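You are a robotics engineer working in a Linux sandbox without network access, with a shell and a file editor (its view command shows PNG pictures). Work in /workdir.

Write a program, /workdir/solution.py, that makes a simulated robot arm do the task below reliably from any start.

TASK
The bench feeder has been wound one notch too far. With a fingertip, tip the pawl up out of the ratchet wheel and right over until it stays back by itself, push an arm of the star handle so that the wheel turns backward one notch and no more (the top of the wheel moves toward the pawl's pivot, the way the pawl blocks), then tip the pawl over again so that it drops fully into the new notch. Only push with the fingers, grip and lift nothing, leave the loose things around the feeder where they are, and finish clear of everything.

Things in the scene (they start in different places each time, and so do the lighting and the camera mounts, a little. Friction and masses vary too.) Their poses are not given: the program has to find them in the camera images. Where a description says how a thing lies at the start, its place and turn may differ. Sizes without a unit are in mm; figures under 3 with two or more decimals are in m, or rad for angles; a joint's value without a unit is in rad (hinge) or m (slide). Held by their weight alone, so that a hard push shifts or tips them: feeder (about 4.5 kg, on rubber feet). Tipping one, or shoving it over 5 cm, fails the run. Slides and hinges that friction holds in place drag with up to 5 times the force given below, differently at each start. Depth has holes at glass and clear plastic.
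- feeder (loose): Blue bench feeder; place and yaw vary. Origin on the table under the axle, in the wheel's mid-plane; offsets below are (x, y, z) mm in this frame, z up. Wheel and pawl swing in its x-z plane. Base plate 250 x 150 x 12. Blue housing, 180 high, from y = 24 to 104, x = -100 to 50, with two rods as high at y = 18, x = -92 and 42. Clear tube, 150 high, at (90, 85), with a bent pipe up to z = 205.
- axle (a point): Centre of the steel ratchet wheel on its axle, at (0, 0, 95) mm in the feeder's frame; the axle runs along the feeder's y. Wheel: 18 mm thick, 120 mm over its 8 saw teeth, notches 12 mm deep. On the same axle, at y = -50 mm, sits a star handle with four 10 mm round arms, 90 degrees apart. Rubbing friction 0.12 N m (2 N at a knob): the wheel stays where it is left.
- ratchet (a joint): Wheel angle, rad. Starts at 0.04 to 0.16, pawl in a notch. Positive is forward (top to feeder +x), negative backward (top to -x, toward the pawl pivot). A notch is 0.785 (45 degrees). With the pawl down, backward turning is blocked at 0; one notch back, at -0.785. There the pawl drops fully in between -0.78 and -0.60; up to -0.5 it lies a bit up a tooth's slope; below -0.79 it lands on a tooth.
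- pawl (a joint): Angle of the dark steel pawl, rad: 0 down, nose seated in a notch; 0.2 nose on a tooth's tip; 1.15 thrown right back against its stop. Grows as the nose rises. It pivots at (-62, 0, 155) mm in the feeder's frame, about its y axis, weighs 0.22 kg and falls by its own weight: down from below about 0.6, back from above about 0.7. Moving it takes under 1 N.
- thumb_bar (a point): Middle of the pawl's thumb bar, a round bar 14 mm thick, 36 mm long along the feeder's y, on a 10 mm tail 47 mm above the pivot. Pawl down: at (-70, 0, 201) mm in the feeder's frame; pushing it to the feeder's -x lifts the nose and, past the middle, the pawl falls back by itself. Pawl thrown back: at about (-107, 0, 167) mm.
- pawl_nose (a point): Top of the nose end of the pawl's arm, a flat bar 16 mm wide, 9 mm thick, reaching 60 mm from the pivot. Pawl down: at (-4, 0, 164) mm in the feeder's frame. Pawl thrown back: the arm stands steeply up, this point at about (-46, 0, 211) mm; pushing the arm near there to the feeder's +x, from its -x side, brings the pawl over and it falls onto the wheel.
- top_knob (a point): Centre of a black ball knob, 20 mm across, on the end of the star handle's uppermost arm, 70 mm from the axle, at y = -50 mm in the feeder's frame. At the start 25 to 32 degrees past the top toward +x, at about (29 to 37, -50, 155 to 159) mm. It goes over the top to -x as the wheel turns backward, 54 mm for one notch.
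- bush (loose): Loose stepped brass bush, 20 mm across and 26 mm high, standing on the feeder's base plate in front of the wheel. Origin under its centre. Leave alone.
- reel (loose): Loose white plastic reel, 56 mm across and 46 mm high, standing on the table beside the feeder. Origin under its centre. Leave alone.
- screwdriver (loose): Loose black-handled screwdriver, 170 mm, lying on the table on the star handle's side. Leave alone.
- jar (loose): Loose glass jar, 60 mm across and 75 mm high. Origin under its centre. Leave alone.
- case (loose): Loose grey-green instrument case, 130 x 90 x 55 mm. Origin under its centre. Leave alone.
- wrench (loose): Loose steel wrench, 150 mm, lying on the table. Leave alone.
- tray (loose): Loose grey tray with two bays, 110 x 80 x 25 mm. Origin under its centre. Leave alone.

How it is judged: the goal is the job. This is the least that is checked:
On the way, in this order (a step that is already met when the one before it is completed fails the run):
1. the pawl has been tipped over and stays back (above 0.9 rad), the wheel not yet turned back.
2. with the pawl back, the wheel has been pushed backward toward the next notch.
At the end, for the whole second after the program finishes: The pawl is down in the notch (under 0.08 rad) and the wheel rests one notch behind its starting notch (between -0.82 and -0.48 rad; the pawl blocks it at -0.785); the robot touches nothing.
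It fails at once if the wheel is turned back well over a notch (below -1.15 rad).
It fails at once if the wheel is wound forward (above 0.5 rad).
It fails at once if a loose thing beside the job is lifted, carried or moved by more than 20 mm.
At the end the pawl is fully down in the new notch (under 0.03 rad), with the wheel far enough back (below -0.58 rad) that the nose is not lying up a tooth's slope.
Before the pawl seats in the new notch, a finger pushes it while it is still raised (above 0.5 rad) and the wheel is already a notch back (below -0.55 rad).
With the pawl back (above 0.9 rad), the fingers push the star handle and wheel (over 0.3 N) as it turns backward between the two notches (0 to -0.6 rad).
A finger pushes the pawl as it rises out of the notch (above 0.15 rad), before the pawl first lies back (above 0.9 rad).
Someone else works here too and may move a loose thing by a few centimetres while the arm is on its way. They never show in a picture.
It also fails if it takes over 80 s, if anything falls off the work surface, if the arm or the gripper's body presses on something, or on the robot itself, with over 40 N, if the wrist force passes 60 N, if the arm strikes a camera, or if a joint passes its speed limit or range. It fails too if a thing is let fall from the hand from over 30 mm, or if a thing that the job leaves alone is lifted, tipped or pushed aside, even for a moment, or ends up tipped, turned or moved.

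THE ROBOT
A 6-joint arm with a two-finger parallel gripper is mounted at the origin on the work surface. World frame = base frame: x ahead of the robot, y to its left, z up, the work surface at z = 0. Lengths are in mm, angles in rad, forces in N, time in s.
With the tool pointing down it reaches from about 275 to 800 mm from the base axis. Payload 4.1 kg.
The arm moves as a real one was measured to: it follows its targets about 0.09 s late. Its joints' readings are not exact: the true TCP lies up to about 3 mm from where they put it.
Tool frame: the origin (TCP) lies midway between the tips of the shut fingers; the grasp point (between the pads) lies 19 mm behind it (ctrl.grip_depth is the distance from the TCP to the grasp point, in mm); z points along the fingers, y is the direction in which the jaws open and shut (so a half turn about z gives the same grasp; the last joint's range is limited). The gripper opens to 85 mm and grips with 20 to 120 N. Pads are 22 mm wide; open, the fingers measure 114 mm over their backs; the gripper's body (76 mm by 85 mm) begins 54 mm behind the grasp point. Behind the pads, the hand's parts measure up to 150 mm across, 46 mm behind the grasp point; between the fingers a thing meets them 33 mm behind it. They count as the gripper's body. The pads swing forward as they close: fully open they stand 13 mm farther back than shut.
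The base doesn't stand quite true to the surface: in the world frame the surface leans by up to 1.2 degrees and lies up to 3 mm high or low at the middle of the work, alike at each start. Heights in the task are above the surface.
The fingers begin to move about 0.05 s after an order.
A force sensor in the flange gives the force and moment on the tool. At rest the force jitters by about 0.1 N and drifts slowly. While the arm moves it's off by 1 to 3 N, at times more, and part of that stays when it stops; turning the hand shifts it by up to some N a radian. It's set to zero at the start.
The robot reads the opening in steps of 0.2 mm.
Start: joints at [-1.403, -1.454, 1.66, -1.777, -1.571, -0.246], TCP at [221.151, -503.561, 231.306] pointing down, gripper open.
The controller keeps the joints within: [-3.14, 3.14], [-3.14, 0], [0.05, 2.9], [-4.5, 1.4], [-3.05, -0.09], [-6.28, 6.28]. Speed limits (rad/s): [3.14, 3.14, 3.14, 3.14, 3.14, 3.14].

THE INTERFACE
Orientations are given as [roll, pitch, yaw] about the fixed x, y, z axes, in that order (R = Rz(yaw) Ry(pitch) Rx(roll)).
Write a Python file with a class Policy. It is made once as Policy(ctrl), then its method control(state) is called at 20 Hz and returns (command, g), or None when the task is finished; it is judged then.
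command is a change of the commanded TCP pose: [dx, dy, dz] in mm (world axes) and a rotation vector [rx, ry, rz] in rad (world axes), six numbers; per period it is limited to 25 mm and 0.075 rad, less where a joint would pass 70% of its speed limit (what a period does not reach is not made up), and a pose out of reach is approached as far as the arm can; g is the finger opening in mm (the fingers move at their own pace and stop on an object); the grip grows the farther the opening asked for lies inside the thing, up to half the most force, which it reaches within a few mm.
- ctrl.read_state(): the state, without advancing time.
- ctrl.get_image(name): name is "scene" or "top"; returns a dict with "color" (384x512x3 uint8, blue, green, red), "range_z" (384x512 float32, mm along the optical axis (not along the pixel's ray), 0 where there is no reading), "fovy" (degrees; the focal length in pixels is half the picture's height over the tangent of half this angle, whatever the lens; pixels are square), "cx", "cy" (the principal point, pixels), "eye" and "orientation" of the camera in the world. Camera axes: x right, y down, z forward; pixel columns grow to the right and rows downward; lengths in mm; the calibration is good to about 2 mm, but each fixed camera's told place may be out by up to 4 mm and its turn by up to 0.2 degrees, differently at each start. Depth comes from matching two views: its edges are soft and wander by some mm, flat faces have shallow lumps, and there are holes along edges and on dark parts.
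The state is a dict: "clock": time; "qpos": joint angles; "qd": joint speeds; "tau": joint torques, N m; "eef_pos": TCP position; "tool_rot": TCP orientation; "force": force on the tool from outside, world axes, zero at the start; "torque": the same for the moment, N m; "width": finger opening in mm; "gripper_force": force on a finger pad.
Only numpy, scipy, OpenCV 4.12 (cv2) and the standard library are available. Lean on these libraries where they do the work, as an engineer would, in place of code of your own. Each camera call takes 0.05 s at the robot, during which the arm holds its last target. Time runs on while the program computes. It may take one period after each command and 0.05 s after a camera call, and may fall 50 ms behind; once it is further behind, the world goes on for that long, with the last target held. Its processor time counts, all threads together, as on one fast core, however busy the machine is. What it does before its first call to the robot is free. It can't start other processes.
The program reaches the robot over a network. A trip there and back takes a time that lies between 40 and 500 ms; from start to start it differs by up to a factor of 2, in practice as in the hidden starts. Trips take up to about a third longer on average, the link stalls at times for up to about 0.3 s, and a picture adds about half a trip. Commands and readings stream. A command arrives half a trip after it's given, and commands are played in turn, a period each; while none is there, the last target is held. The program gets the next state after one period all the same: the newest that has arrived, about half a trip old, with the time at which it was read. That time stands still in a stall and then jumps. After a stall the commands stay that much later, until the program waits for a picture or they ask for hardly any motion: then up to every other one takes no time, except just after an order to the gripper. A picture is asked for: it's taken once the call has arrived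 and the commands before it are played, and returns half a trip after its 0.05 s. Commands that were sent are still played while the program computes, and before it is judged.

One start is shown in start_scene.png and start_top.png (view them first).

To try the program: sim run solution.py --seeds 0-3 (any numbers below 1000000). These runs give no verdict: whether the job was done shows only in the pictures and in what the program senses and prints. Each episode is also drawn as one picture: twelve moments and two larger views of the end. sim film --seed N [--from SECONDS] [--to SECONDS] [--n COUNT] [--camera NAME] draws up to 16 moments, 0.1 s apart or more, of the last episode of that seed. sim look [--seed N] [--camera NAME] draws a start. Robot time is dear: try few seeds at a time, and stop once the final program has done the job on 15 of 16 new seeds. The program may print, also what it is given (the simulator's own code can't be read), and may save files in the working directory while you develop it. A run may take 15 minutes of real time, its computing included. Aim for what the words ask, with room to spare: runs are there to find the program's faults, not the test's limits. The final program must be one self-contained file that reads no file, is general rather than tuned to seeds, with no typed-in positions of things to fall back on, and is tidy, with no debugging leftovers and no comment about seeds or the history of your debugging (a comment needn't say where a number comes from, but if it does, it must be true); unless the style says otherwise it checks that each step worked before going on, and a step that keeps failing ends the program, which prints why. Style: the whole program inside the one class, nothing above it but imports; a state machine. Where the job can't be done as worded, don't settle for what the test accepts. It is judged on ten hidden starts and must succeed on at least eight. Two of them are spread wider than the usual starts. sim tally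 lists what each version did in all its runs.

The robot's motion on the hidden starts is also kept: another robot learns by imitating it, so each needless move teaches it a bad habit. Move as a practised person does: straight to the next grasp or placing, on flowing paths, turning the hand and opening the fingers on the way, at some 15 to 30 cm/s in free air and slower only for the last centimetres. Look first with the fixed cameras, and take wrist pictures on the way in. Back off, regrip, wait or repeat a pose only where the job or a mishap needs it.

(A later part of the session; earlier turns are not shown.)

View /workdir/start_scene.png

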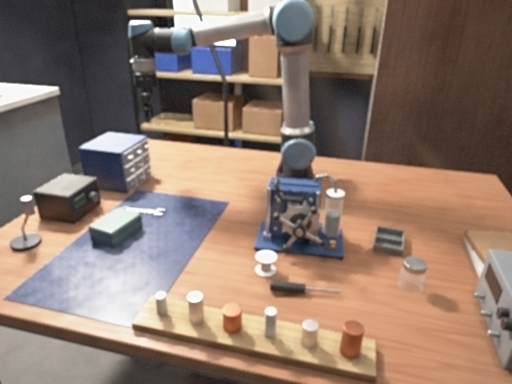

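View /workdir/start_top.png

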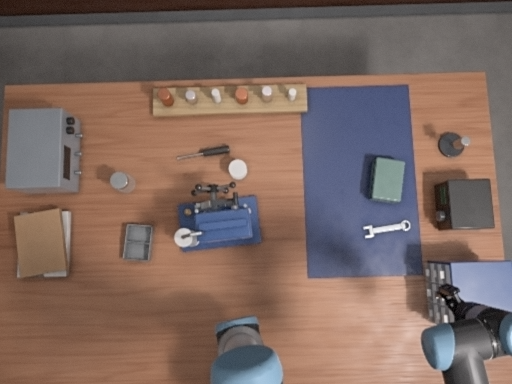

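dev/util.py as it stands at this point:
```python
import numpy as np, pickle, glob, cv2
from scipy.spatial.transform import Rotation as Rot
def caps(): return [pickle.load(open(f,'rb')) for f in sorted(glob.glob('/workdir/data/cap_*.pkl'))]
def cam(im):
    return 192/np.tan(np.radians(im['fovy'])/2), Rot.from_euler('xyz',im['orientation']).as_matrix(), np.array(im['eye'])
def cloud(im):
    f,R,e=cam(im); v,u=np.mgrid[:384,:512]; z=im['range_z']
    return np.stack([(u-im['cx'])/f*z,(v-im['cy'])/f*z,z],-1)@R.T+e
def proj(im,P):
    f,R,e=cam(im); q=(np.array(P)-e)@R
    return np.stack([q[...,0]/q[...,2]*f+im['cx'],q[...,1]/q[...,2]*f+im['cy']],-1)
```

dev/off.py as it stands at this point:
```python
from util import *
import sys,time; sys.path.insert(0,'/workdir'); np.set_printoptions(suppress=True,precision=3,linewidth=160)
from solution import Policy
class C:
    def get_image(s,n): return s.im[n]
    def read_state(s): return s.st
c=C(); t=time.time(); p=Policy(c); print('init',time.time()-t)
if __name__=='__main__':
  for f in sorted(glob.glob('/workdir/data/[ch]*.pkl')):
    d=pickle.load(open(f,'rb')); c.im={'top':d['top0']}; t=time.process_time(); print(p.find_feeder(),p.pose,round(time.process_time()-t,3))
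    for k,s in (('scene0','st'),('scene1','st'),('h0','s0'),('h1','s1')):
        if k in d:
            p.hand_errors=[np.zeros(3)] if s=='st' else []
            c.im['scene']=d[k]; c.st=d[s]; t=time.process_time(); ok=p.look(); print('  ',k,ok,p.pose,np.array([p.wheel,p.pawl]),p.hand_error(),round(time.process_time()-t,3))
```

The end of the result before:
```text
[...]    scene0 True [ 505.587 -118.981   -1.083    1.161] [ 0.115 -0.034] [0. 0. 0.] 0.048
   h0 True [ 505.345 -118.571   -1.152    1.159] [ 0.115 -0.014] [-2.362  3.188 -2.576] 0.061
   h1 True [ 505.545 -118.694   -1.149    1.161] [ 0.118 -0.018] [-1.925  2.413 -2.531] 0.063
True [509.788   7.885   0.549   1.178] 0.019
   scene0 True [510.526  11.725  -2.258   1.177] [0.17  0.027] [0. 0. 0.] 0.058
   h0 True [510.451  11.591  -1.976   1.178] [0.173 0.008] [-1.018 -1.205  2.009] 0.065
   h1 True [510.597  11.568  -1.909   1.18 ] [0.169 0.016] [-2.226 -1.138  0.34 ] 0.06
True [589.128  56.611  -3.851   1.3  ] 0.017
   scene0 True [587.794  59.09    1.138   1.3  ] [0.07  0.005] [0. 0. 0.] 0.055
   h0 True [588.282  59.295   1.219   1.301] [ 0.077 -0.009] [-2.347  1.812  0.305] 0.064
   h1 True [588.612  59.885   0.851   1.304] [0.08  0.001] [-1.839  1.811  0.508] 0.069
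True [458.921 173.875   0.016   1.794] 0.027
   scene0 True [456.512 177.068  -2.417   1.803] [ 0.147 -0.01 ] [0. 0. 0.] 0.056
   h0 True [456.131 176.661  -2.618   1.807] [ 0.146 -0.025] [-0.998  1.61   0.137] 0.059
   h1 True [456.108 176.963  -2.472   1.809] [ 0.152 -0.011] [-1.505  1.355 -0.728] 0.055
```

```bash
cd /workdir; cat > dev/wrap.py <<'E'


import pickle, time
np.set_printoptions(suppress=True, precision=2, linewidth=170)
Base = Policy
class Spy:
    def __init__(s, c): s.c=c; s.pics=[]
    def read_state(s): return s.c.read_state()
    def get_image(s, n):
        im=s.c.get_image(n); s.pics.append((n,im,s.c.read_state())); return im
class Policy(Base):
    def __init__(s, c): super().__init__(Spy(c)); s.log=[]; s.looks=[]
    def look(s):
        ok=super().look(); st=s.ctrl.pics[-1][2]
        s.looks.append((s.pose.copy(),s.wheel,s.pawl,s.hand_error()))
        print('%.2f'%st['clock'], s.state.__name__, ok, s.pose, 'wheel %.3f pawl %.3f'%(s.wheel or 0,s.pawl or 0), 'hand',s.hand_errors[-1:], 'tip',s.fingertip(),'F',st['force']@s.axes(s.pose))
        return ok
    def control(s, st):
        r=super().control(st); s.log.append((st,s.target))
        if len(s.log)==1: print('survey',s.pose)
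        if r is None:
            f='/workdir/data/run_%d.pkl'%int(time.time()*1000); print(f, dict(s.tries))
            pickle.dump(dict(pics=s.ctrl.pics,log=s.log,looks=s.looks,lean=s.lean.as_matrix()),open(f,'wb'))
        return r
E
cat solution.py dev/wrap.py > dev/logged.py; sim run dev/logged.py --seeds 0-2
```

```text
seed 0: ran (18.33 s, 0.16 s of it while the program computed)
  peaks (forces smoothed over 0.04 s; joint_speed as a share of its limit): {'wrist_N': 32.56, 'joint_speed': 0.19}
  printed:
    survey [539.88 -43.98  -0.81   0.75]
    3.02 assess True [531.38 -43.63   2.77   0.76] wheel 0.125 pawl -0.003 hand [array([-6.76, -0.6 ,  2.73])] tip [-39.39  -1.81 234.18] F [-1.56  1.43 -0.25]
    4.68 check_thrown True [531.93 -43.78   3.2    0.76] wheel 0.138 pawl 0.867 hand [array([-7.51,  0.62,  1.17])] tip [-93.13   1.76 181.77] F [-1.54  1.64  0.46]
    6.04 assess True [532.29 -43.79   3.43   0.76] wheel 0.137 pawl 1.054 hand [array([-7.29, -0.33,  2.  ])] tip [-40.37   0.2  234.79] F [-1.4   1.51 -0.35]
    10.50 assess True [531.86 -43.58   3.24   0.76] wheel -0.356 pawl 1.045 hand [array([-6.37, -0.82,  1.97])] tip [-39.81  -0.89 235.2 ] F [-1.07  1.52  0.12]
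    12.81 check_wheel False [531.97 -44.27   2.88   0.76] wheel -0.356 pawl 1.045 hand [array([-6.77,  0.9 ,  2.15])] tip [ -2.68 -49.25 152.32] F [ 5.02  2.29 12.66]
    14.37 assess True [532.16 -43.12   2.94   0.76] wheel -0.731 pawl 1.061 hand [array([-6.43, -0.76,  1.98])] tip [-40.95  -0.82 234.94] F [-1.51  1.84  0.09]
    16.88 assess True [531.6  -44.12   3.25   0.76] wheel -0.727 pawl 0.007 hand [array([-6.2 , -0.41,  1.47])] tip [-18.86   0.11 254.62] F [-1.26  2.09 -0.8 ]
    Done: wheel at -0.73 rad, pawl at 0.01 rad.
    /workdir/data/run_1799188231860.pkl {'tip the pawl back': 1, 'turn the wheel to the notch': 2, 'move without being blocked': 1, 'tip the pawl into the notch': 1}
seed 1: ran (19.75 s, 0.4 s of it while the program computed)
  peaks (forces smoothed over 0.04 s; joint_speed as a share of its limit): {'wrist_N': 30.48, 'joint_speed': 0.19}
  printed:
    survey [605.49 114.13  -1.65   1.88]
    3.48 assess True [606.47 110.32  -3.52   1.85] wheel 0.074 pawl 0.004 hand [array([-0.62, -0.67, -3.77])] tip [-36.54  -0.43 233.06] F [ 4.99 -2.2   0.14]
    5.09 check_thrown True [606.75 109.8   -3.02   1.85] wheel 0.080 pawl 0.874 hand [array([-0.2 ,  0.6 , -5.82])] tip [-91.89  -0.29 181.47] F [ 4.36 -2.37  0.23]
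    6.40 assess True [606.7  110.02  -3.19   1.85] wheel 0.075 pawl 1.075 hand [array([-0.24, -0.02, -0.  ])] tip [-40.21  -0.09 236.77] F [ 4.8  -1.82 -0.08]
    10.41 assess True [606.59 110.12  -3.59   1.85] wheel -0.188 pawl 1.084 hand [array([-0.21,  0.77, -3.11])] tip [-39.94  -0.18 235.42] F [ 4.74 -2.9  -0.05]
    12.91 check_wheel True [607.   110.57  -3.37   1.85] wheel -0.796 pawl 1.101 hand [array([-0.64, -0.47, -3.13])] tip [ -3.38 -49.39 151.72] F [ 6.52 -2.95  4.02]
    15.57 check_wheel True [607.04 110.    -3.2    1.85] wheel -0.647 pawl 1.176 hand [array([ 0.12, -0.3 , -5.45])] tip [-37.63 -50.1  151.37] F [-0.52 -1.71  5.42]
    18.32 assess True [606.62 109.94  -3.18   1.85] wheel -0.652 pawl -0.013 hand [array([-0.07, -0.12, -0.38])] tip [-20.07  -0.35 255.43] F [ 3.72 -2.54  0.25]
    Done: wheel at -0.65 rad, pawl at -0.01 rad.
    /workdir/data/run_1799188232001.pkl {'tip the pawl back': 1, 'turn the wheel to the notch': 3, 'move without being blocked': 1, 'tip the pawl into the notch': 1}
seed 2: ran (17.93 s, 0.34 s of it while the program computed)
  peaks (forces smoothed over 0.04 s; joint_speed as a share of its limit): {'wrist_N': 28.94, 'joint_speed': 0.19}
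  printed:
    survey [588.63  13.98  -0.3    1.05]
    3.12 assess True [581.32  19.21  -5.03   1.05] wheel 0.100 pawl -0.021 hand [array([-5.23,  1.42, -5.73])] tip [-42.27  -3.86 234.02] F [ 0.15 -0.   -0.71]
    4.77 check_thrown True [582.07  19.64  -5.14   1.06] wheel 0.100 pawl 0.812 hand [array([-4.23,  1.89, -8.15])] tip [-93.29   0.77 181.91] F [1.07 0.04 0.43]
    6.08 assess True [582.41  19.9   -5.17   1.06] wheel 0.109 pawl 1.084 hand [array([-5.16,  1.28, -6.84])] tip [-40.58   0.15 235.07] F [ 0.3   0.45 -0.16]
    10.42 assess True [582.    19.61  -5.37   1.06] wheel -0.444 pawl 1.087 hand [array([-5.41,  1.85, -6.19])] tip [-39.54  -0.08 235.37] F [ 0.66  0.01 -0.24]
    12.50 check_wheel False [581.73  19.66  -5.38   1.05] wheel -0.444 pawl 1.087 hand [array([-4.61,  2.54, -5.17])] tip [ -2.58 -50.25 152.26] F [3.55 0.23 7.56]
    14.07 assess True [581.52  19.84  -5.01   1.06] wheel -0.711 pawl 1.067 hand [array([-5.67,  1.66, -5.84])] tip [-40.13   0.   234.72] F [ 0.75 -0.25 -0.26]
    16.50 assess True [581.59  19.49  -5.07   1.05] wheel -0.710 pawl -0.009 hand [array([-4.85,  2.48, -5.41])] tip [-19.63   0.2  255.2 ] F [ 0.81 -0.29 -0.7 ]
    Done: wheel at -0.71 rad, pawl at -0.01 rad.
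    /workdir/data/run_1799188231162.pkl {'tip the pawl back': 1, 'turn the wheel to the notch': 2, 'move without being blocked': 1, 'tip the pawl into the notch': 1}
seed 0 drawn, picture: /workdir/pics/film_13_0.png
seed 1 drawn, picture: /workdir/pics/film_13_1.png
seed 2 drawn, picture: /workdir/pics/film_13_2.png
3 run
```

```bash
cd /workdir; cat > dev/f.py <<'E'
from util import *
import sys; np.set_printoptions(suppress=True,precision=1,linewidth=160)
d=pickle.load(open(sys.argv[1],'rb')); pose,_,_,he=d['looks'][1]; R=d['lean']@Rot.from_euler('z',pose[3]).as_matrix(); F0=d['pics'][1][2]['force']
for st,t in d['log']:
    if float(sys.argv[2])<st['clock']<float(sys.argv[3]): print('%.2f'%st['clock'],(st['eef_pos']+he-pose[:3])@R,(t+he-pose[:3])@R,(st['force']-F0)@R,st['width'],round(st['gripper_force'],1))
E
cat > dev/v3.py <<'E'
from util import *
import sys
rows=[]
for f in sys.argv[1:]:
    d=pickle.load(open(f,'rb')); pose=d['looks'][0][0]; r=[]
    for n,im,st in d['pics'][1:7]:
        u,v=proj(im,pose[:3]+[0,-20,150]).astype(int); r.append(cv2.resize(im['color'][v-55:v+55,u-40:u+40],None,fx=4,fy=4,interpolation=cv2.INTER_CUBIC))
    rows.append(r)
n=max(map(len,rows)); cv2.imwrite('/workdir/pics/a.png',(255*(np.vstack([np.hstack(r+[r[0]*0]*(n-len(r))) for r in rows])/255)**.7).astype('u1'))
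E
python3 dev/f.py data/run_1799188232001.pkl 3.9 9.6; python3 dev/f.py data/run_1799188231860.pkl 7.2 9.2;python3 dev/v3.py data/run*
```

View /workdir/pics/a.png

```text
3.94 [-35.9  -0.8 219.7] [-44.7  -0.3 189.4] [-0.4 -0.3  0.2] 0.0 0.0
3.99 [-36.2  -0.7 213. ] [-48.7  -0.3 187.9] [0.1 0.6 0.3] 0.0 0.0
4.04 [-36.8  -0.5 205.5] [-52.2  -0.3 187.5] [ 0.9 -0.5 -0.7] 0.0 0.0
4.09 [-38.3  -0.3 198.8] [-55.5  -0.3 187.2] [ 0.4 -0.7 -1.7] 0.0 0.0
4.14 [-40.7  -0.2 193.8] [-58.9  -0.3 186.9] [ 0.7 -0.7 -0.6] 0.0 0.0
4.19 [-43.9  -0.2 190.4] [-62.2  -0.3 186.6] [-0.4 -0.  -0.9] 0.0 0.0
4.24 [-47.6  -0.2 188.5] [-65.6  -0.3 186.2] [-0.1 -0.5 -0.9] 0.0 0.0
4.29 [-51.1  -0.2 187.6] [-68.9  -0.3 185.8] [ 1.1 -0.4  0.9] -0.0 0.4
4.34 [-54.6  -0.3 187.3] [-72.2  -0.3 185.3] [ 1.   0.1 -0.3] -0.0 0.4
4.39 [-57.9  -0.3 186.9] [-75.5  -0.3 184.7] [ 0.9  0.  -0.7] -0.0 0.4
4.44 [-61.3  -0.3 186.6] [-78.8  -0.3 184.1] [ 0.2 -0.2 -0.5] -0.0 0.3
4.49 [-64.7  -0.3 186.2] [-82.1  -0.3 183.4] [ 0.7 -0.7 -0.4] -0.0 0.3
4.54 [-68.   -0.3 185.8] [-85.4  -0.3 182.8] [ 0.7 -0.5 -0.6] -0.0 0.3
4.59 [-71.3  -0.3 185.3] [-88.7  -0.3 182.1] [ 0.6 -0.2 -0.3] -0.0 0.3
4.64 [-74.7  -0.3 184.8] [-91.1  -0.3 181.6] [-0.  -0.6  0.3] -0.0 0.2
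4.69 [-78.   -0.3 184.2] [-91.9  -0.3 181.5] [-0.1 -0.4 -0.4] -0.0 0.1
4.74 [-81.3  -0.3 183.6] [-91.9  -0.3 181.5] [ 0.1 -1.1 -0.1] -0.0 0.1
4.79 [-84.5  -0.3 182.9] [-91.9  -0.3 181.5] [ 3.4 -0.7 -2. ] -0.0 1.3
4.84 [-87.6  -0.3 182.2] [-91.9  -0.3 182.3] [-0.4 -0.9  0.2] -0.0 0.1
5.20 [-91.9  -0.3 181.5] [-91.9  -0.3 184.8] [-0.4 -0.4 -0.1] 0.0 0.0
5.25 [-91.9  -0.3 181.5] [-91.9  -0.3 189. ] [-0.5 -0.1 -0.1] 0.0 0.0
5.30 [-91.9  -0.3 181.5] [-91.9  -0.3 194.8] [-0.6 -0.4 -0. ] 0.0 0.0
5.35 [-91.9  -0.2 181.6] [-91.9  -0.3 202.4] [-0.7 -0.2 -0.4] 0.0 0.0
5.40 [-91.8  -0.2 182.4] [-91.9  -0.3 211.1] [-0.9 -0.2 -0.5] 0.0 0.0
5.45 [-91.8  -0.2 184.5] [-91.4  -0.3 218.8] [-0.9  0.  -1. ] 0.0 0.0
5.50 [-91.8  -0.1 188.3] [-89.6  -0.3 224.8] [-0.9 -0.1 -1.3] 0.0 0.0
5.55 [-91.8  -0.1 193.7] [-86.7  -0.3 229.1] [-0.6 -0.9 -1.2] 0.0 0.0
5.60 [-91.8  -0.2 200.8] [-82.6  -0.2 232.3] [ 0.7  0.3 -1.6] 0.0 0.0
5.65 [-91.8  -0.3 208.8] [-77.   -0.2 234.3] [-0.4 -0.7 -1.5] 0.0 0.0
5.70 [-91.3  -0.4 216.6] [-69.6  -0.2 235. ] [-1.3  0.1  0. ] 0.0 0.0
5.75 [-89.8  -0.4 223. ] [-60.9  -0.1 235. ] [-0.5 -1.   0.3] 0.0 0.0
5.80 [-87.2  -0.4 227.8] [-53.4  -0.1 235. ] [-1.5 -0.5 -0.1] 0.0 0.0
5.85 [-83.3  -0.4 231.3] [-47.5  -0.  235. ] [-1.4 -0.1  0. ] 0.0 0.0
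5.90 [-78.   -0.3 233.6] [-43.3  -0.  235. ] [-0.5  0.   0.2] 0.0 0.0
5.95 [-71.1  -0.3 234.7] [-40.9  -0.  235. ] [-0.7  0.4 -0.4] 0.0 0.0
6.00 [-63.1  -0.2 235. ] [-40.   0. 235.] [-1.1  0.9  0.3] 0.0 0.0
6.05 [-55.6  -0.2 235. ] [-40.   0. 235.] [-0.6 -1.   0.4] 0.0 0.0
6.10 [-49.4  -0.1 235.1] [-40.   0. 235.] [ 0.6 -0.2 -0.4] 0.0 0.0
6.15 [-44.8  -0.1 235.1] [-39.2  -0.4 235. ] [ 0.5 -0.2 -0.4] 0.0 0.0
6.51 [-40.  -0. 235.] [-37.   -1.5 234.9] [-0.2  0.  -0.2] 0.0 0.0
6.56 [-40.  -0. 235.] [-33.2  -3.4 234.9] [-0.5  0.1 -0.3] 0.0 0.0
6.61 [-40.  -0. 235.] [-27.8  -6.  234.8] [-0.   0.1 -0.3] 0.0 0.0
6.66 [-39.9  -0.1 235. ] [-21.   -9.4 234.7] [-0.3  0.5 -0.4] 0.0 0.0
6.71 [-39.1  -0.5 235. ] [-13.1 -13.3 234.5] [-0.8  1.   0.2] 0.0 0.0
6.76 [-37.1  -1.5 234.9] [ -5.2 -17.2 234.4] [-1.4  0.3  0.2] 0.0 0.0
6.81 [-33.7  -3.2 234.9] [  2.8 -21.2 234.3] [-0.7 -0.6 -0.5] 0.0 0.0
6.86 [-28.8  -5.6 234.8] [ 10.7 -25.1 234.1] [-0.6 -0.8 -0.4] 0.0 0.0
6.91 [-22.4  -8.8 234.7] [ 18.7 -29.  234. ] [-1.2  0.4 -0.7] 0.0 0.0
6.96 [-15.  -12.5 234.6] [ 26.6 -32.9 233.8] [-0.1  0.1  0.3] 0.0 0.0
7.01 [ -7.2 -16.3 234.5] [ 34.6 -36.9 233.7] [-1.   0.2 -0.2] 0.0 0.0
7.06 [  0.8 -20.3 234.3] [ 42.3 -40.7 233.5] [-1.2 -0.3 -0.5] 0.0 0.0
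7.11 [  8.8 -24.2 234.2] [ 48.8 -43.9 232.5] [ 0.6 -0.   0.2] 0.0 0.0
7.16 [ 16.7 -28.1 234. ] [ 53.6 -46.3 230.2] [ 0.6  0.  -0.8] 0.0 0.0
7.21 [ 24.7 -32.  233.9] [ 57.2 -48.  226.7] [-0.8  0.5 -0.3] 0.0 0.0
7.26 [ 32.6 -36.  233.8] [ 59.6 -49.3 222. ] [-0.9 -0.1 -0.5] 0.0 0.0
7.31 [ 40.2 -39.7 233.5] [ 61.  -49.9 215.6] [-0.2  0.2  0.8] 0.0 0.0
7.36 [ 46.8 -43.1 232.6] [ 61.2 -50.1 207.4] [-0.3  0.5  1. ] 0.0 0.0
7.41 [ 52.1 -45.6 230.5] [ 61.2 -50.1 198.6] [-0.3 -0.   0.9] 0.0 0.0
7.46 [ 56.  -47.6 227.4] [ 61.2 -50.1 189.7] [-0.  -0.4  1. ] 0.0 0.0
7.51 [ 58.8 -48.9 222.8] [ 61.2 -50.1 180.9] [-0.4 -0.1  1.4] 0.0 0.0
7.56 [ 60.4 -49.8 216.8] [ 61.2 -50.1 172. ] [-0.4 -0.4  0.9] 0.0 0.0
7.61 [ 61.1 -50.1 209.3] [ 61.2 -50.1 163.3] [ 0.2 -0.4 -0.3] 0.0 0.0
7.66 [ 61.2 -50.2 200.7] [ 60.7 -50.1 156.1] [-0.9  0.4  0.4] 0.0 0.0
7.71 [ 61.3 -50.2 191.9] [ 59.6 -50.1 150.6] [-0.4 -0.8  0.4] 0.0 0.0
7.76 [ 61.2 -50.1 183. ] [ 58.  -50.1 147.1] [-1.3 -0.5  1.4] 0.0 0.0
7.81 [ 61.2 -50.1 174.2] [ 56.  -50.1 145.8] [-0.  -0.3  0.6] 0.0 0.0
7.86 [ 61.  -50.1 165.6] [ 53.4 -50.  145.7] [-0.5 -0.2 -0.7] 0.0 0.0
7.91 [ 60.6 -50.  158.1] [ 50.7 -50.  146. ] [-0.4  0.1 -0.6] 0.0 0.0
7.96 [ 59.7 -49.9 152.3] [ 48.  -50.  146.5] [-0.5 -1.1 -0.5] 0.0 0.0
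8.01 [ 58.3 -49.8 148.3] [ 45.4 -50.  147.3] [ 0.1 -0.5 -0.6] 0.0 0.0
8.06 [ 56.4 -49.9 146.3] [ 42.9 -50.  148.2] [ 1.  -0.  -0.3] 0.0 0.0
8.11 [ 54.5 -50.1 146. ] [ 40.3 -50.  149.1] [9.1 1.2 9.4] -0.0 5.6
8.16 [ 52.4 -50.3 146.7] [ 37.8 -50.  150. ] [12.   2.7 14.9] -0.0 7.8
8.21 [ 50.  -50.4 147.7] [ 35.2 -50.  150.7] [14.   5.2 18.6] -0.0 9.3
8.26 [ 47.6 -50.5 148.8] [ 35.8 -50.  150.8] [13.9  7.  21.7] -0.0 10.2
8.31 [ 45.  -50.6 149.9] [ 37.7 -49.9 151.2] [13.6  7.2 23.6] -0.0 10.6
8.36 [ 42.4 -50.7 151.1] [ 40.9 -49.7 151.8] [12.7  8.1 25.6] -0.0 11.0
8.41 [ 39.8 -50.7 152.1] [ 45.  -49.4 152.6] [12.9  7.5 26.6] -0.0 10.9
8.46 [ 37.6 -50.7 153. ] [ 48.1 -49.2 153.2] [10.3  8.  26.4] -0.0 10.2
8.51 [ 37.3 -50.7 153.3] [ 50.  -49.1 153.6] [ 8.2  6.7 23.5] -0.0 8.5
8.56 [ 38.3 -50.5 153.1] [ 50.7 -49.1 153.7] [ 0.7 -0.8  4.2] -0.0 1.4
8.61 [ 40.6 -49.8 152.4] [ 50.7 -49.1 153.7] [-0.4 -0.3 -0.9] -0.0 0.0
8.66 [ 43.9 -49.5 152.6] [ 50.7 -49.1 153.7] [-0.4  0.  -0.7] 0.0 0.0
8.71 [ 47.  -49.3 153.1] [ 50.7 -49.1 154.6] [-0.5 -0.3 -0.2] 0.0 0.0
8.76 [ 49.2 -49.2 153.5] [ 50.7 -49.1 157. ] [ 0.1 -0.7 -0.2] 0.0 0.0
8.81 [ 50.3 -49.1 153.7] [ 50.7 -49.1 161.1] [ 0.3 -0.7  0. ] 0.0 0.0
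8.86 [ 50.6 -49.1 153.8] [ 50.7 -49.1 166.9] [-0.3 -0.1  0. ] 0.0 0.0
8.91 [ 50.7 -49.1 153.9] [ 50.7 -49.1 174.3] [-0.4 -0.  -0.5] 0.0 0.0
8.96 [ 50.7 -49.  154.7] [ 50.7 -49.1 182.9] [ 0.   0.1 -1.1] 0.0 0.0
9.01 [ 50.7 -48.9 156.7] [ 50.7 -49.1 191.6] [-0.5 -0.4 -1.7] 0.0 0.0
9.06 [ 50.7 -48.9 160.4] [ 50.7 -49.1 200.3] [-0.7 -1.  -1.4] 0.0 0.0
9.11 [ 50.7 -48.9 165.8] [ 50.7 -49.1 209. ] [-1.1  0.4 -1.1] 0.0 0.0
9.16 [ 50.6 -49.  172.7] [ 50.3 -48.9 216.8] [-0.7 -0.5 -0.4] 0.0 0.0
9.21 [ 50.7 -49.  180.8] [ 48.8 -48.1 222.7] [-0.3 -0.4  0.2] 0.0 0.0
9.26 [ 50.7 -49.1 189.4] [ 46.3 -46.7 227.2] [ 0.2 -0.4 -0.3] 0.0 0.0
9.31 [ 50.6 -49.2 198.2] [ 42.8 -44.8 230.3] [ 0.  -0.7 -0.7] 0.0 0.0
9.36 [ 50.6 -49.2 206.8] [ 38.  -42.2 232.4] [-1.1  0.  -0.1] 0.0 0.0
9.41 [ 50.1 -48.9 214.6] [ 31.7 -38.8 233.2] [ 0.5 -0.7 -0.4] 0.0 0.0
9.46 [ 48.9 -48.3 221. ] [ 24.1 -34.7 233.2] [ 0.3 -0.9 -0.2] 0.0 0.0
9.51 [ 46.6 -47.  225.9] [ 16.5 -30.5 233.2] [ 0.3 -0.6  0.5] 0.0 0.0
9.56 [ 43.3 -45.2 229.4] [  8.8 -26.3 233.2] [ 0.6 -1.3  0.7] 0.0 0.0
7.24 [ 63.  -49.3 223.9] [ 65.2 -50.2 168.1] [ 1.5 -0.2  0. ] 0.0 0.0
7.29 [ 64.6 -50.  217.7] [ 65.  -50.2 159.8] [-0.2  0.1  0.6] 0.0 0.0
7.34 [ 65.2 -50.3 210. ] [ 64.3 -50.2 153.3] [ 0.3 -0.6  0.8] 0.0 0.0
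7.39 [ 65.3 -50.3 201.3] [ 63.  -50.2 148.7] [0.4 0.5 1.2] 0.0 0.0
7.44 [ 65.3 -50.3 192.5] [ 61.1 -50.2 146.2] [ 0.2  0.6 -0.3] 0.0 0.0
7.49 [ 65.3 -50.3 183.5] [ 58.9 -50.2 145.6] [0.6 0.9 1.2] 0.0 0.0
7.54 [ 65.3 -50.3 174.6] [ 56.2 -50.2 145.8] [ 1.   0.8 -0.2] 0.0 0.0
7.59 [ 65.1 -50.3 166.1] [ 53.5 -50.2 146.2] [ 0.6  0.3 -0.7] 0.0 0.0
7.64 [ 64.6 -50.2 158.5] [ 50.8 -50.2 147. ] [ 0.7  0.2 -0.9] 0.0 0.0
7.69 [ 63.7 -50.1 152.5] [ 48.3 -50.2 147.9] [ 0.9  0.6 -0.6] 0.0 0.0
7.74 [ 62.2 -50.  148.4] [ 45.8 -50.2 149. ] [ 0.9  0.7 -1. ] 0.0 0.0
7.79 [ 60.3 -50.  146.3] [ 43.3 -50.2 150. ] [ 1.3  0.5 -0.8] 0.0 0.0
7.84 [ 58.  -50.1 145.7] [ 40.8 -50.2 151. ] [0.8 0.1 0.1] 0.0 0.0
7.89 [ 56.  -50.1 146. ] [ 38.2 -50.2 151.8] [11.6 -0.4  2.6] -0.0 5.4
7.94 [ 53.9 -50.2 147. ] [ 35.6 -50.2 152.6] [13.4  0.7  6.4] -0.0 7.2
7.99 [ 51.7 -50.3 148.2] [ 32.9 -50.2 153.2] [14.   1.1  9.3] -0.0 8.4
8.04 [ 49.3 -50.3 149.4] [ 30.2 -50.2 153.7] [15.6  1.9 11. ] -0.0 8.9
8.09 [ 46.9 -50.4 150.6] [ 27.6 -50.2 154.2] [15.8  2.4 12.8] -0.0 9.2
8.14 [ 44.5 -50.4 151.8] [ 24.9 -50.2 154.5] [15.1  2.6 14.3] -0.0 9.5
8.19 [ 41.9 -50.4 152.9] [ 22.2 -50.2 154.7] [15.4  2.6 15.9] -0.0 9.8
8.24 [ 39.4 -50.5 153.8] [ 19.4 -50.2 154.8] [14.8  3.1 18. ] -0.0 10.2
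8.29 [ 36.8 -50.5 154.7] [ 20.1 -50.2 155. ] [15.1  3.4 19.7] -0.0 10.5
8.34 [ 34.2 -50.6 155.5] [ 22.1 -50.2 155.4] [14.4  3.7 22.7] -0.0 10.9
8.39 [ 31.6 -50.7 156.2] [ 25.3 -50.1 156.1] [14.3  4.4 24.1] -0.0 11.1
8.44 [ 28.9 -50.7 156.8] [ 29.9 -50.  157.1] [13.9  5.1 26.1] -0.0 11.4
8.49 [ 26.2 -50.8 157.2] [ 34.5 -49.9 158.2] [14.1  5.1 28.6] -0.0 11.6
8.54 [ 23.6 -50.9 157.6] [ 37.8 -49.8 158.9] [12.5  6.1 30.2] -0.0 11.5
8.59 [ 22.4 -50.9 157.9] [ 39.7 -49.8 159.3] [11.2  5.8 29. ] -0.0 10.9
8.64 [ 22.9 -50.8 158. ] [ 40.4 -49.7 159.5] [ 7.5  1.8 21.1] -0.0 7.7
8.69 [ 24.3 -50.6 157.6] [ 40.4 -49.7 159.5] [ 0.1 -0.   2.3] -0.0 0.8
8.74 [ 27.1 -50.1 157.1] [ 40.4 -49.7 159.5] [-0.2  0.1 -0.5] -0.0 0.0
8.79 [ 31.1 -50.  157.6] [ 40.4 -49.7 160.3] [ 0.5 -0.1 -0.2] 0.0 0.0
8.84 [ 35.  -49.9 158.4] [ 40.4 -49.7 162.9] [0.5 0.6 0. ] 0.0 0.0
8.89 [ 37.9 -49.8 159. ] [ 40.4 -49.7 167.2] [0.4 0.5 0.1] 0.0 0.0
8.94 [ 39.6 -49.8 159.3] [ 40.4 -49.7 173.2] [-0.1  0.3  0.1] 0.0 0.0
8.99 [ 40.2 -49.7 159.4] [ 40.4 -49.7 180.9] [-0.4  0.2  0.5] 0.0 0.0
9.04 [ 40.4 -49.7 159.4] [ 40.4 -49.7 189.8] [-0.7  0.2 -0. ] 0.0 0.0
9.09 [ 40.4 -49.7 159.9] [ 40.4 -49.7 198.7] [-1.   0.4 -0.3] 0.0 0.0
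9.14 [ 40.3 -49.6 161.3] [ 40.4 -49.7 207.6] [-0.   0.2 -0.6] 0.0 0.0
9.19 [ 40.3 -49.6 164.3] [ 40.3 -49.7 216.1] [-0.6 -0.6 -0.6] 0.0 0.0
```

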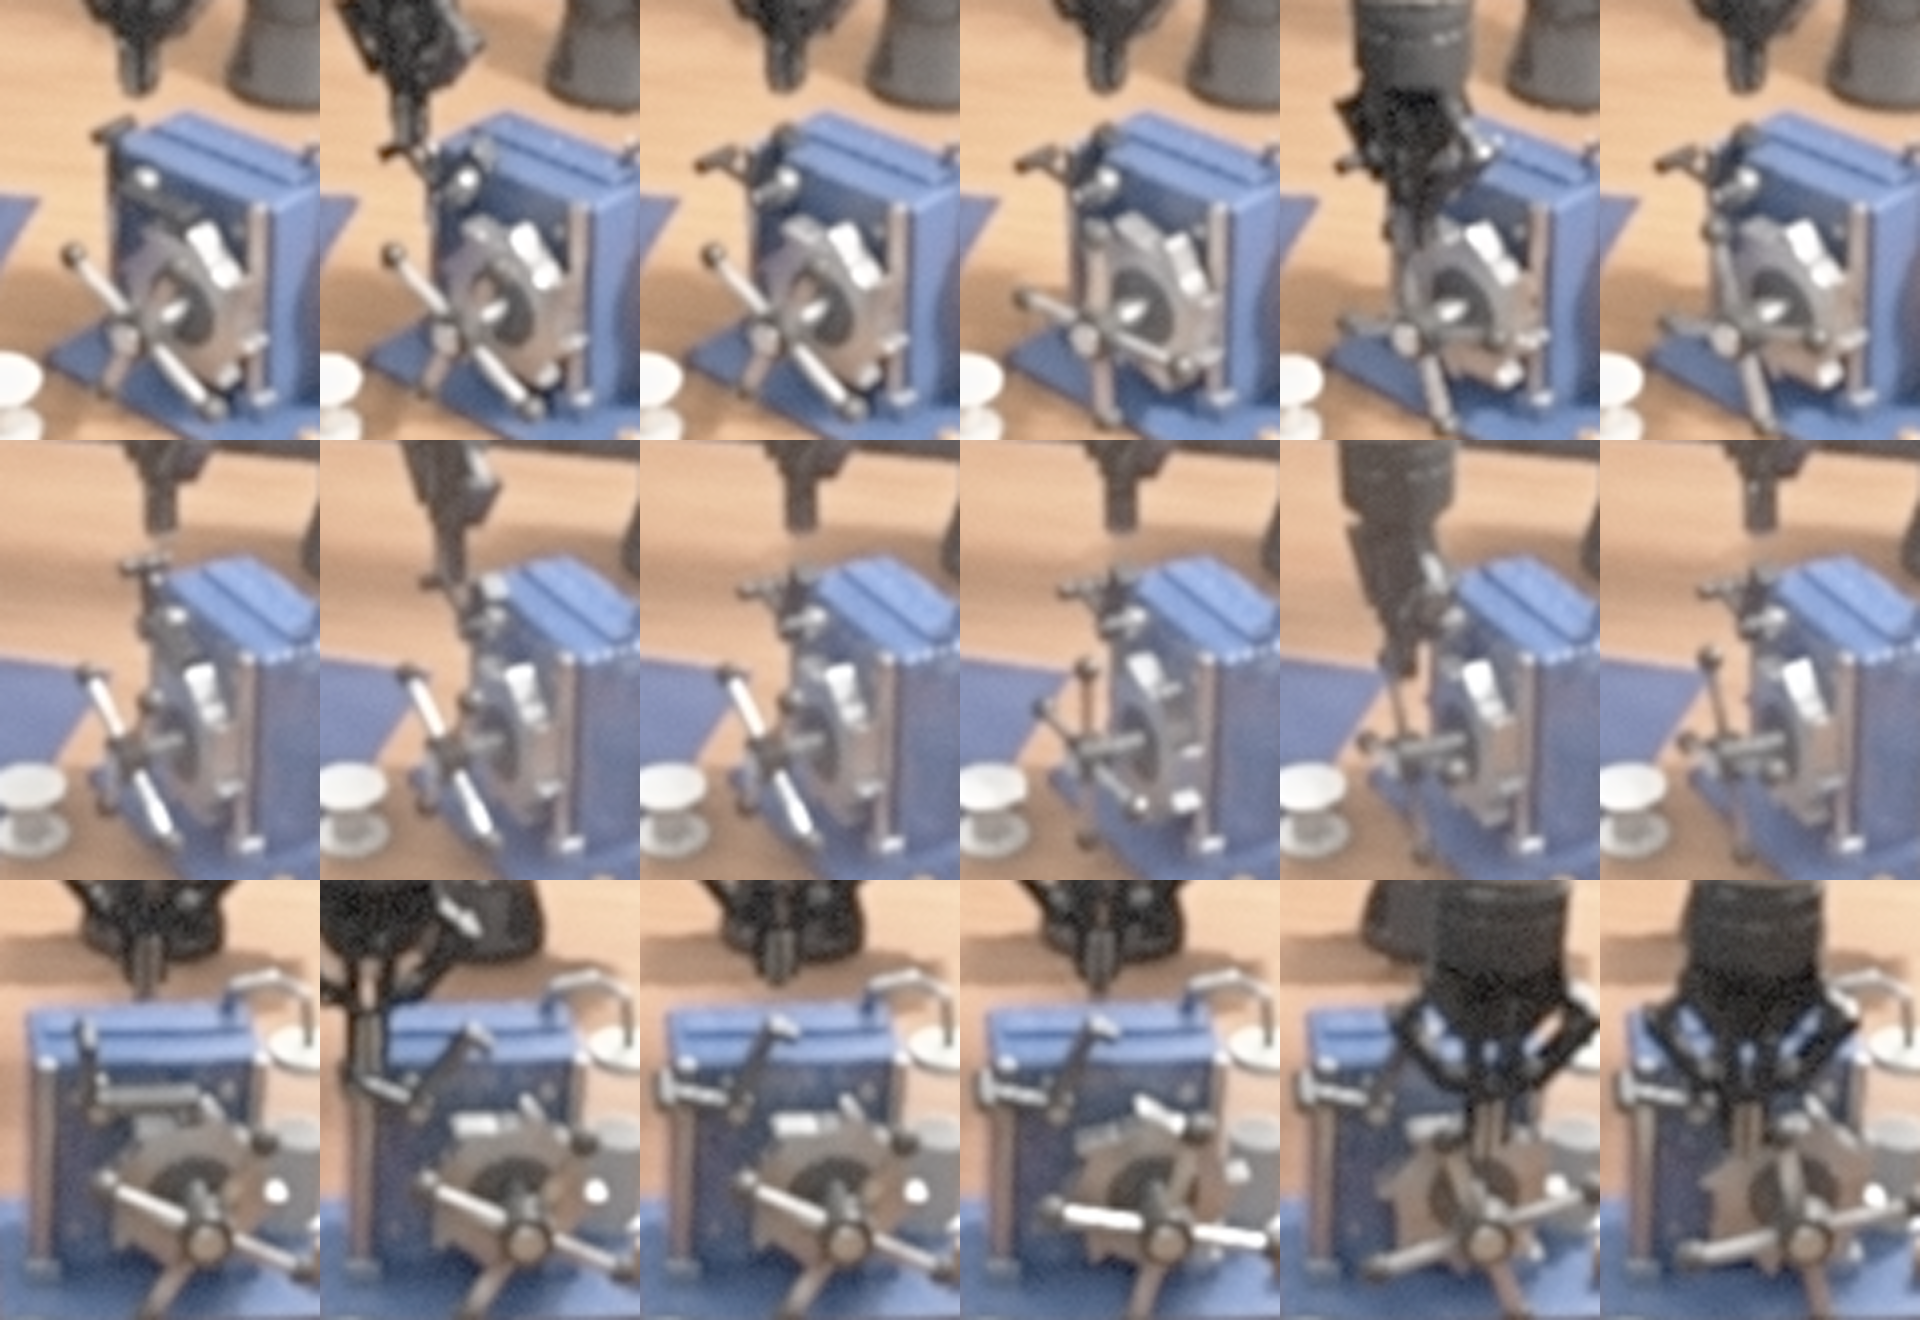

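```bash
cd /workdir; cat > dev/h.py <<'E'
from off import *
from scipy.optimize import least_squares
A=[]
for f in sorted(glob.glob('/workdir/data/run*.pkl')):
    d=pickle.load(open(f,'rb')); out=[]; Q=[]
    for n,im,st in d['pics'][1:]:
        cl,v,sh=p.unproject(im); R=Rot.from_euler('xyz',st['tool_rot']).as_matrix(); he=d['looks'][-1][3]
        q=(cl[sh]-st['eef_pos']-he)@R; q=q[(p.hand_distance(q)<10)&(q[:,2]>-175)]; o=[]
        if st['eef_pos'][2]>215: Q.append(q)
        for lo,hi in ((0,38),(38,120),(125,155)):
            w=q[(-q[:,2]>lo)&(-q[:,2]<hi)]
            o+=list(least_squares(lambda e:p.hand_distance(w-[*e,0]),[0,0],loss='cauchy',f_scale=2).x)
        out.append(o)
    print(d['looks'][0][0][3],np.mean(out,0),np.std(out,0)); q=np.vstack(Q); r=[]
    for lo,hi in ((3,15),(15,35),(55,70),(80,92),(105,118),(130,150)):
        I=np.zeros((320,320,3),'u1'); k=8 if hi<40 else 2.4
        g=np.mgrid[:320,:320].reshape(2,-1).T; I[(p.hand_shape(np.c_[(g-160)/k,np.full(len(g),-(lo+hi)/2)])<0).reshape(320,320)]=80
        for x,y,z in q[(-q[:,2]>lo)&(-q[:,2]<hi)]: cv2.circle(I,(int(160+k*y),int(160+k*x)),1,(0,255,255),-1)
        r.append(I)
    A.append(np.hstack(r))
cv2.imwrite('/workdir/pics/a.png',np.vstack(A))
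E
python3 dev/h.py; for f in data/run*; do echo $f; python3 dev/f.py $f 3.7 4.9 | awk '$NF>0' | head -2; done;  python3 dev/f.py data/run_1799188232001.pkl 11.5 19 | awk '$NF>0'
```

View /workdir/pics/a.png

```text
init 3.1005358695983887
1.0508419773494808 [ 0.374 -3.66  -0.448 -0.226  0.406  0.617] [0.449 0.857 0.605 0.737 0.576 0.448]
0.7567549632244734 [-1.835 -4.113 -0.175 -0.109  1.267  0.815] [0.81  0.448 0.95  0.426 0.538 0.402]
1.8501889009323713 [ 0.544  1.032 -0.88  -0.764  0.213  0.06 ] [0.382 1.215 0.264 0.438 0.466 0.699]
data/run_1799188231162.pkl
3.94 [-51.2   0.6 188.3] [-70.1   0.6 186.2] [ 1.3 -0.1  0.7] -0.0 0.1
3.99 [-54.6   0.5 187.9] [-73.4   0.6 185.7] [1.8 0.1 1.6] -0.0 0.5
data/run_1799188231860.pkl
3.83 [-50.5   1.6 188.3] [-73.3   1.6 185.6] [ 3.1 -0.3  1.6] -0.0 0.9
3.88 [-53.9   1.6 187.8] [-76.7   1.7 185. ] [1.3 0.3 0.9] -0.0 0.5
data/run_1799188232001.pkl
4.29 [-51.1  -0.2 187.6] [-68.9  -0.3 185.8] [ 1.1 -0.4  0.9] -0.0 0.4
4.34 [-54.6  -0.3 187.3] [-72.2  -0.3 185.3] [ 1.   0.1 -0.3] -0.0 0.4
11.96 [ 38.2 -49.7 151.7] [ 24.3 -49.9 152.4] [ 4.  -0.7  3.6] -0.0 2.8
12.01 [ 36.1 -50.  151.7] [ 21.6 -49.8 152.6] [4.7 1.2 9.1] -0.0 3.8
12.06 [ 33.5 -50.1 152.2] [ 18.9 -49.8 152.7] [4.8 0.6 9.7] -0.0 3.5
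12.11 [ 30.8 -50.2 152.5] [ 16.2 -49.8 152.7] [ 4.3 -0.1  7.4] -0.0 3.1
12.16 [ 28.1 -50.2 152.8] [ 13.5 -49.8 152.6] [ 3.8 -1.   7.1] -0.0 2.9
12.21 [ 25.4 -50.2 153.1] [ 10.8 -49.8 152.3] [ 3.9 -1.   7.3] -0.0 2.7
12.26 [ 22.6 -50.2 153.3] [  8.1 -49.8 152. ] [ 3.7 -0.8  6.7] -0.0 2.5
12.31 [ 19.9 -50.2 153.4] [  5.5 -49.8 151.6] [ 2.9 -1.   6.5] -0.0 2.3
12.36 [ 17.2 -50.2 153.4] [  2.8 -49.8 151.1] [ 2.5 -1.   5.7] -0.0 2.2
12.41 [ 14.4 -50.2 153.3] [  0.2 -49.8 150.5] [ 2.4 -0.6  6.1] -0.0 2.1
12.46 [ 11.7 -50.2 153.1] [ -2.1 -49.8 149.9] [ 2.6 -0.8  6.1] -0.0 2.1
12.51 [  9.  -50.2 152.8] [ -3.  -49.8 149.7] [ 2.6 -0.9  6.5] -0.0 2.0
12.56 [  6.3 -50.2 152.4] [ -3.  -49.8 149.7] [ 1.6 -1.2  5.5] -0.0 1.9
12.61 [  3.6 -50.2 151.8] [ -3.  -49.8 149.7] [ 2.4 -1.   5.6] -0.0 1.9
12.66 [  1.  -50.1 151.3] [ -3.  -49.8 150.6] [ 2.1 -0.6  5.2] -0.0 1.7
13.02 [ -2.8 -50.1 150.2] [ -3.  -49.8 153. ] [ 1.2 -0.8  3.9] -0.0 1.4
13.07 [ -2.8 -50.1 150.3] [ -3.  -49.8 157. ] [ 1.2 -0.9  4.1] -0.0 1.4
13.12 [ -2.8 -50.1 150.2] [ -3.  -49.8 162.6] [ 1.3 -1.   4. ] -0.0 1.4
13.17 [ -2.8 -50.  150.3] [ -3.  -49.8 169.9] [ 1.6 -0.9  2.8] -0.0 1.1
13.22 [ -2.8 -49.9 151. ] [ -3.  -49.8 178.4] [ 0.2 -0.3 -0.4] -0.0 0.2
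15.17 [-48.  -50.2 147.4] [-37.6 -50.3 149.9] [-2.5 -0.  -0.5] -0.0 1.2
15.22 [-46.  -50.3 147.8] [-37.6 -50.3 149.9] [-5.7  0.7  3.9] -0.0 2.9
15.27 [-44.1 -50.4 148.5] [-37.6 -50.3 149.9] [-5.8  1.5  5.4] -0.0 3.3
15.32 [-42.  -50.4 149.4] [-38.2 -50.3 150.6] [-6.1  1.5  5.7] -0.0 3.4
15.68 [-38.3 -50.5 150.6] [-39.9 -50.3 152.5] [-5.6  0.5  5.6] -0.0 2.8
15.72 [-38.3 -50.5 150.6] [-42.5 -50.3 155.5] [-5.7  0.4  5.5] -0.0 2.8
15.78 [-38.3 -50.5 150.7] [-44.4 -50.3 159.2] [-5.4  0.3  5.3] -0.0 2.8
15.82 [-38.4 -50.4 150.7] [-45.  -50.3 164.9] [-4.5  0.4  4. ] -0.0 2.4
15.88 [-38.7 -50.3 151.1] [-44.4 -50.3 171.5] [-1.9 -0.3 -1.1] -0.0 0.6
17.07 [-60.6  -0.2 185.7] [-42.4  -0.2 184.9] [-1.9 -0.4 -0.9] -0.0 0.4
17.12 [-57.1  -0.2 185.5] [-38.9  -0.2 184.8] [-0.8 -0.3 -0.2] -0.0 0.3
17.18 [-53.6  -0.2 185.3] [-35.5  -0.2 184.7] [-0.8 -1.  -0.4] -0.0 0.3
17.23 [-50.2  -0.2 185.2] [-32.   -0.2 184.6] [-0.8 -0.5 -1. ] -0.0 0.3
17.27 [-46.7  -0.2 185. ] [-28.6  -0.2 184.6] [-1.7 -0.1  0.3] -0.0 0.3
17.32 [-43.3  -0.2 184.9] [-25.6  -0.2 185. ] [-1.4 -0.4 -1.2] -0.0 0.2
17.38 [-39.8  -0.2 184.8] [-23.2  -0.2 187.1] [-1.5 -0.5 -0.9] -0.0 0.1
17.43 [-36.3  -0.2 184.7] [-21.4  -0.2 191.4] [-1.2 -0.2 -0.5] -0.0 0.1
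17.48 [-32.9  -0.2 184.6] [-20.3  -0.2 197.7] [-0.8 -0.8  0.1] -0.0 0.1
```

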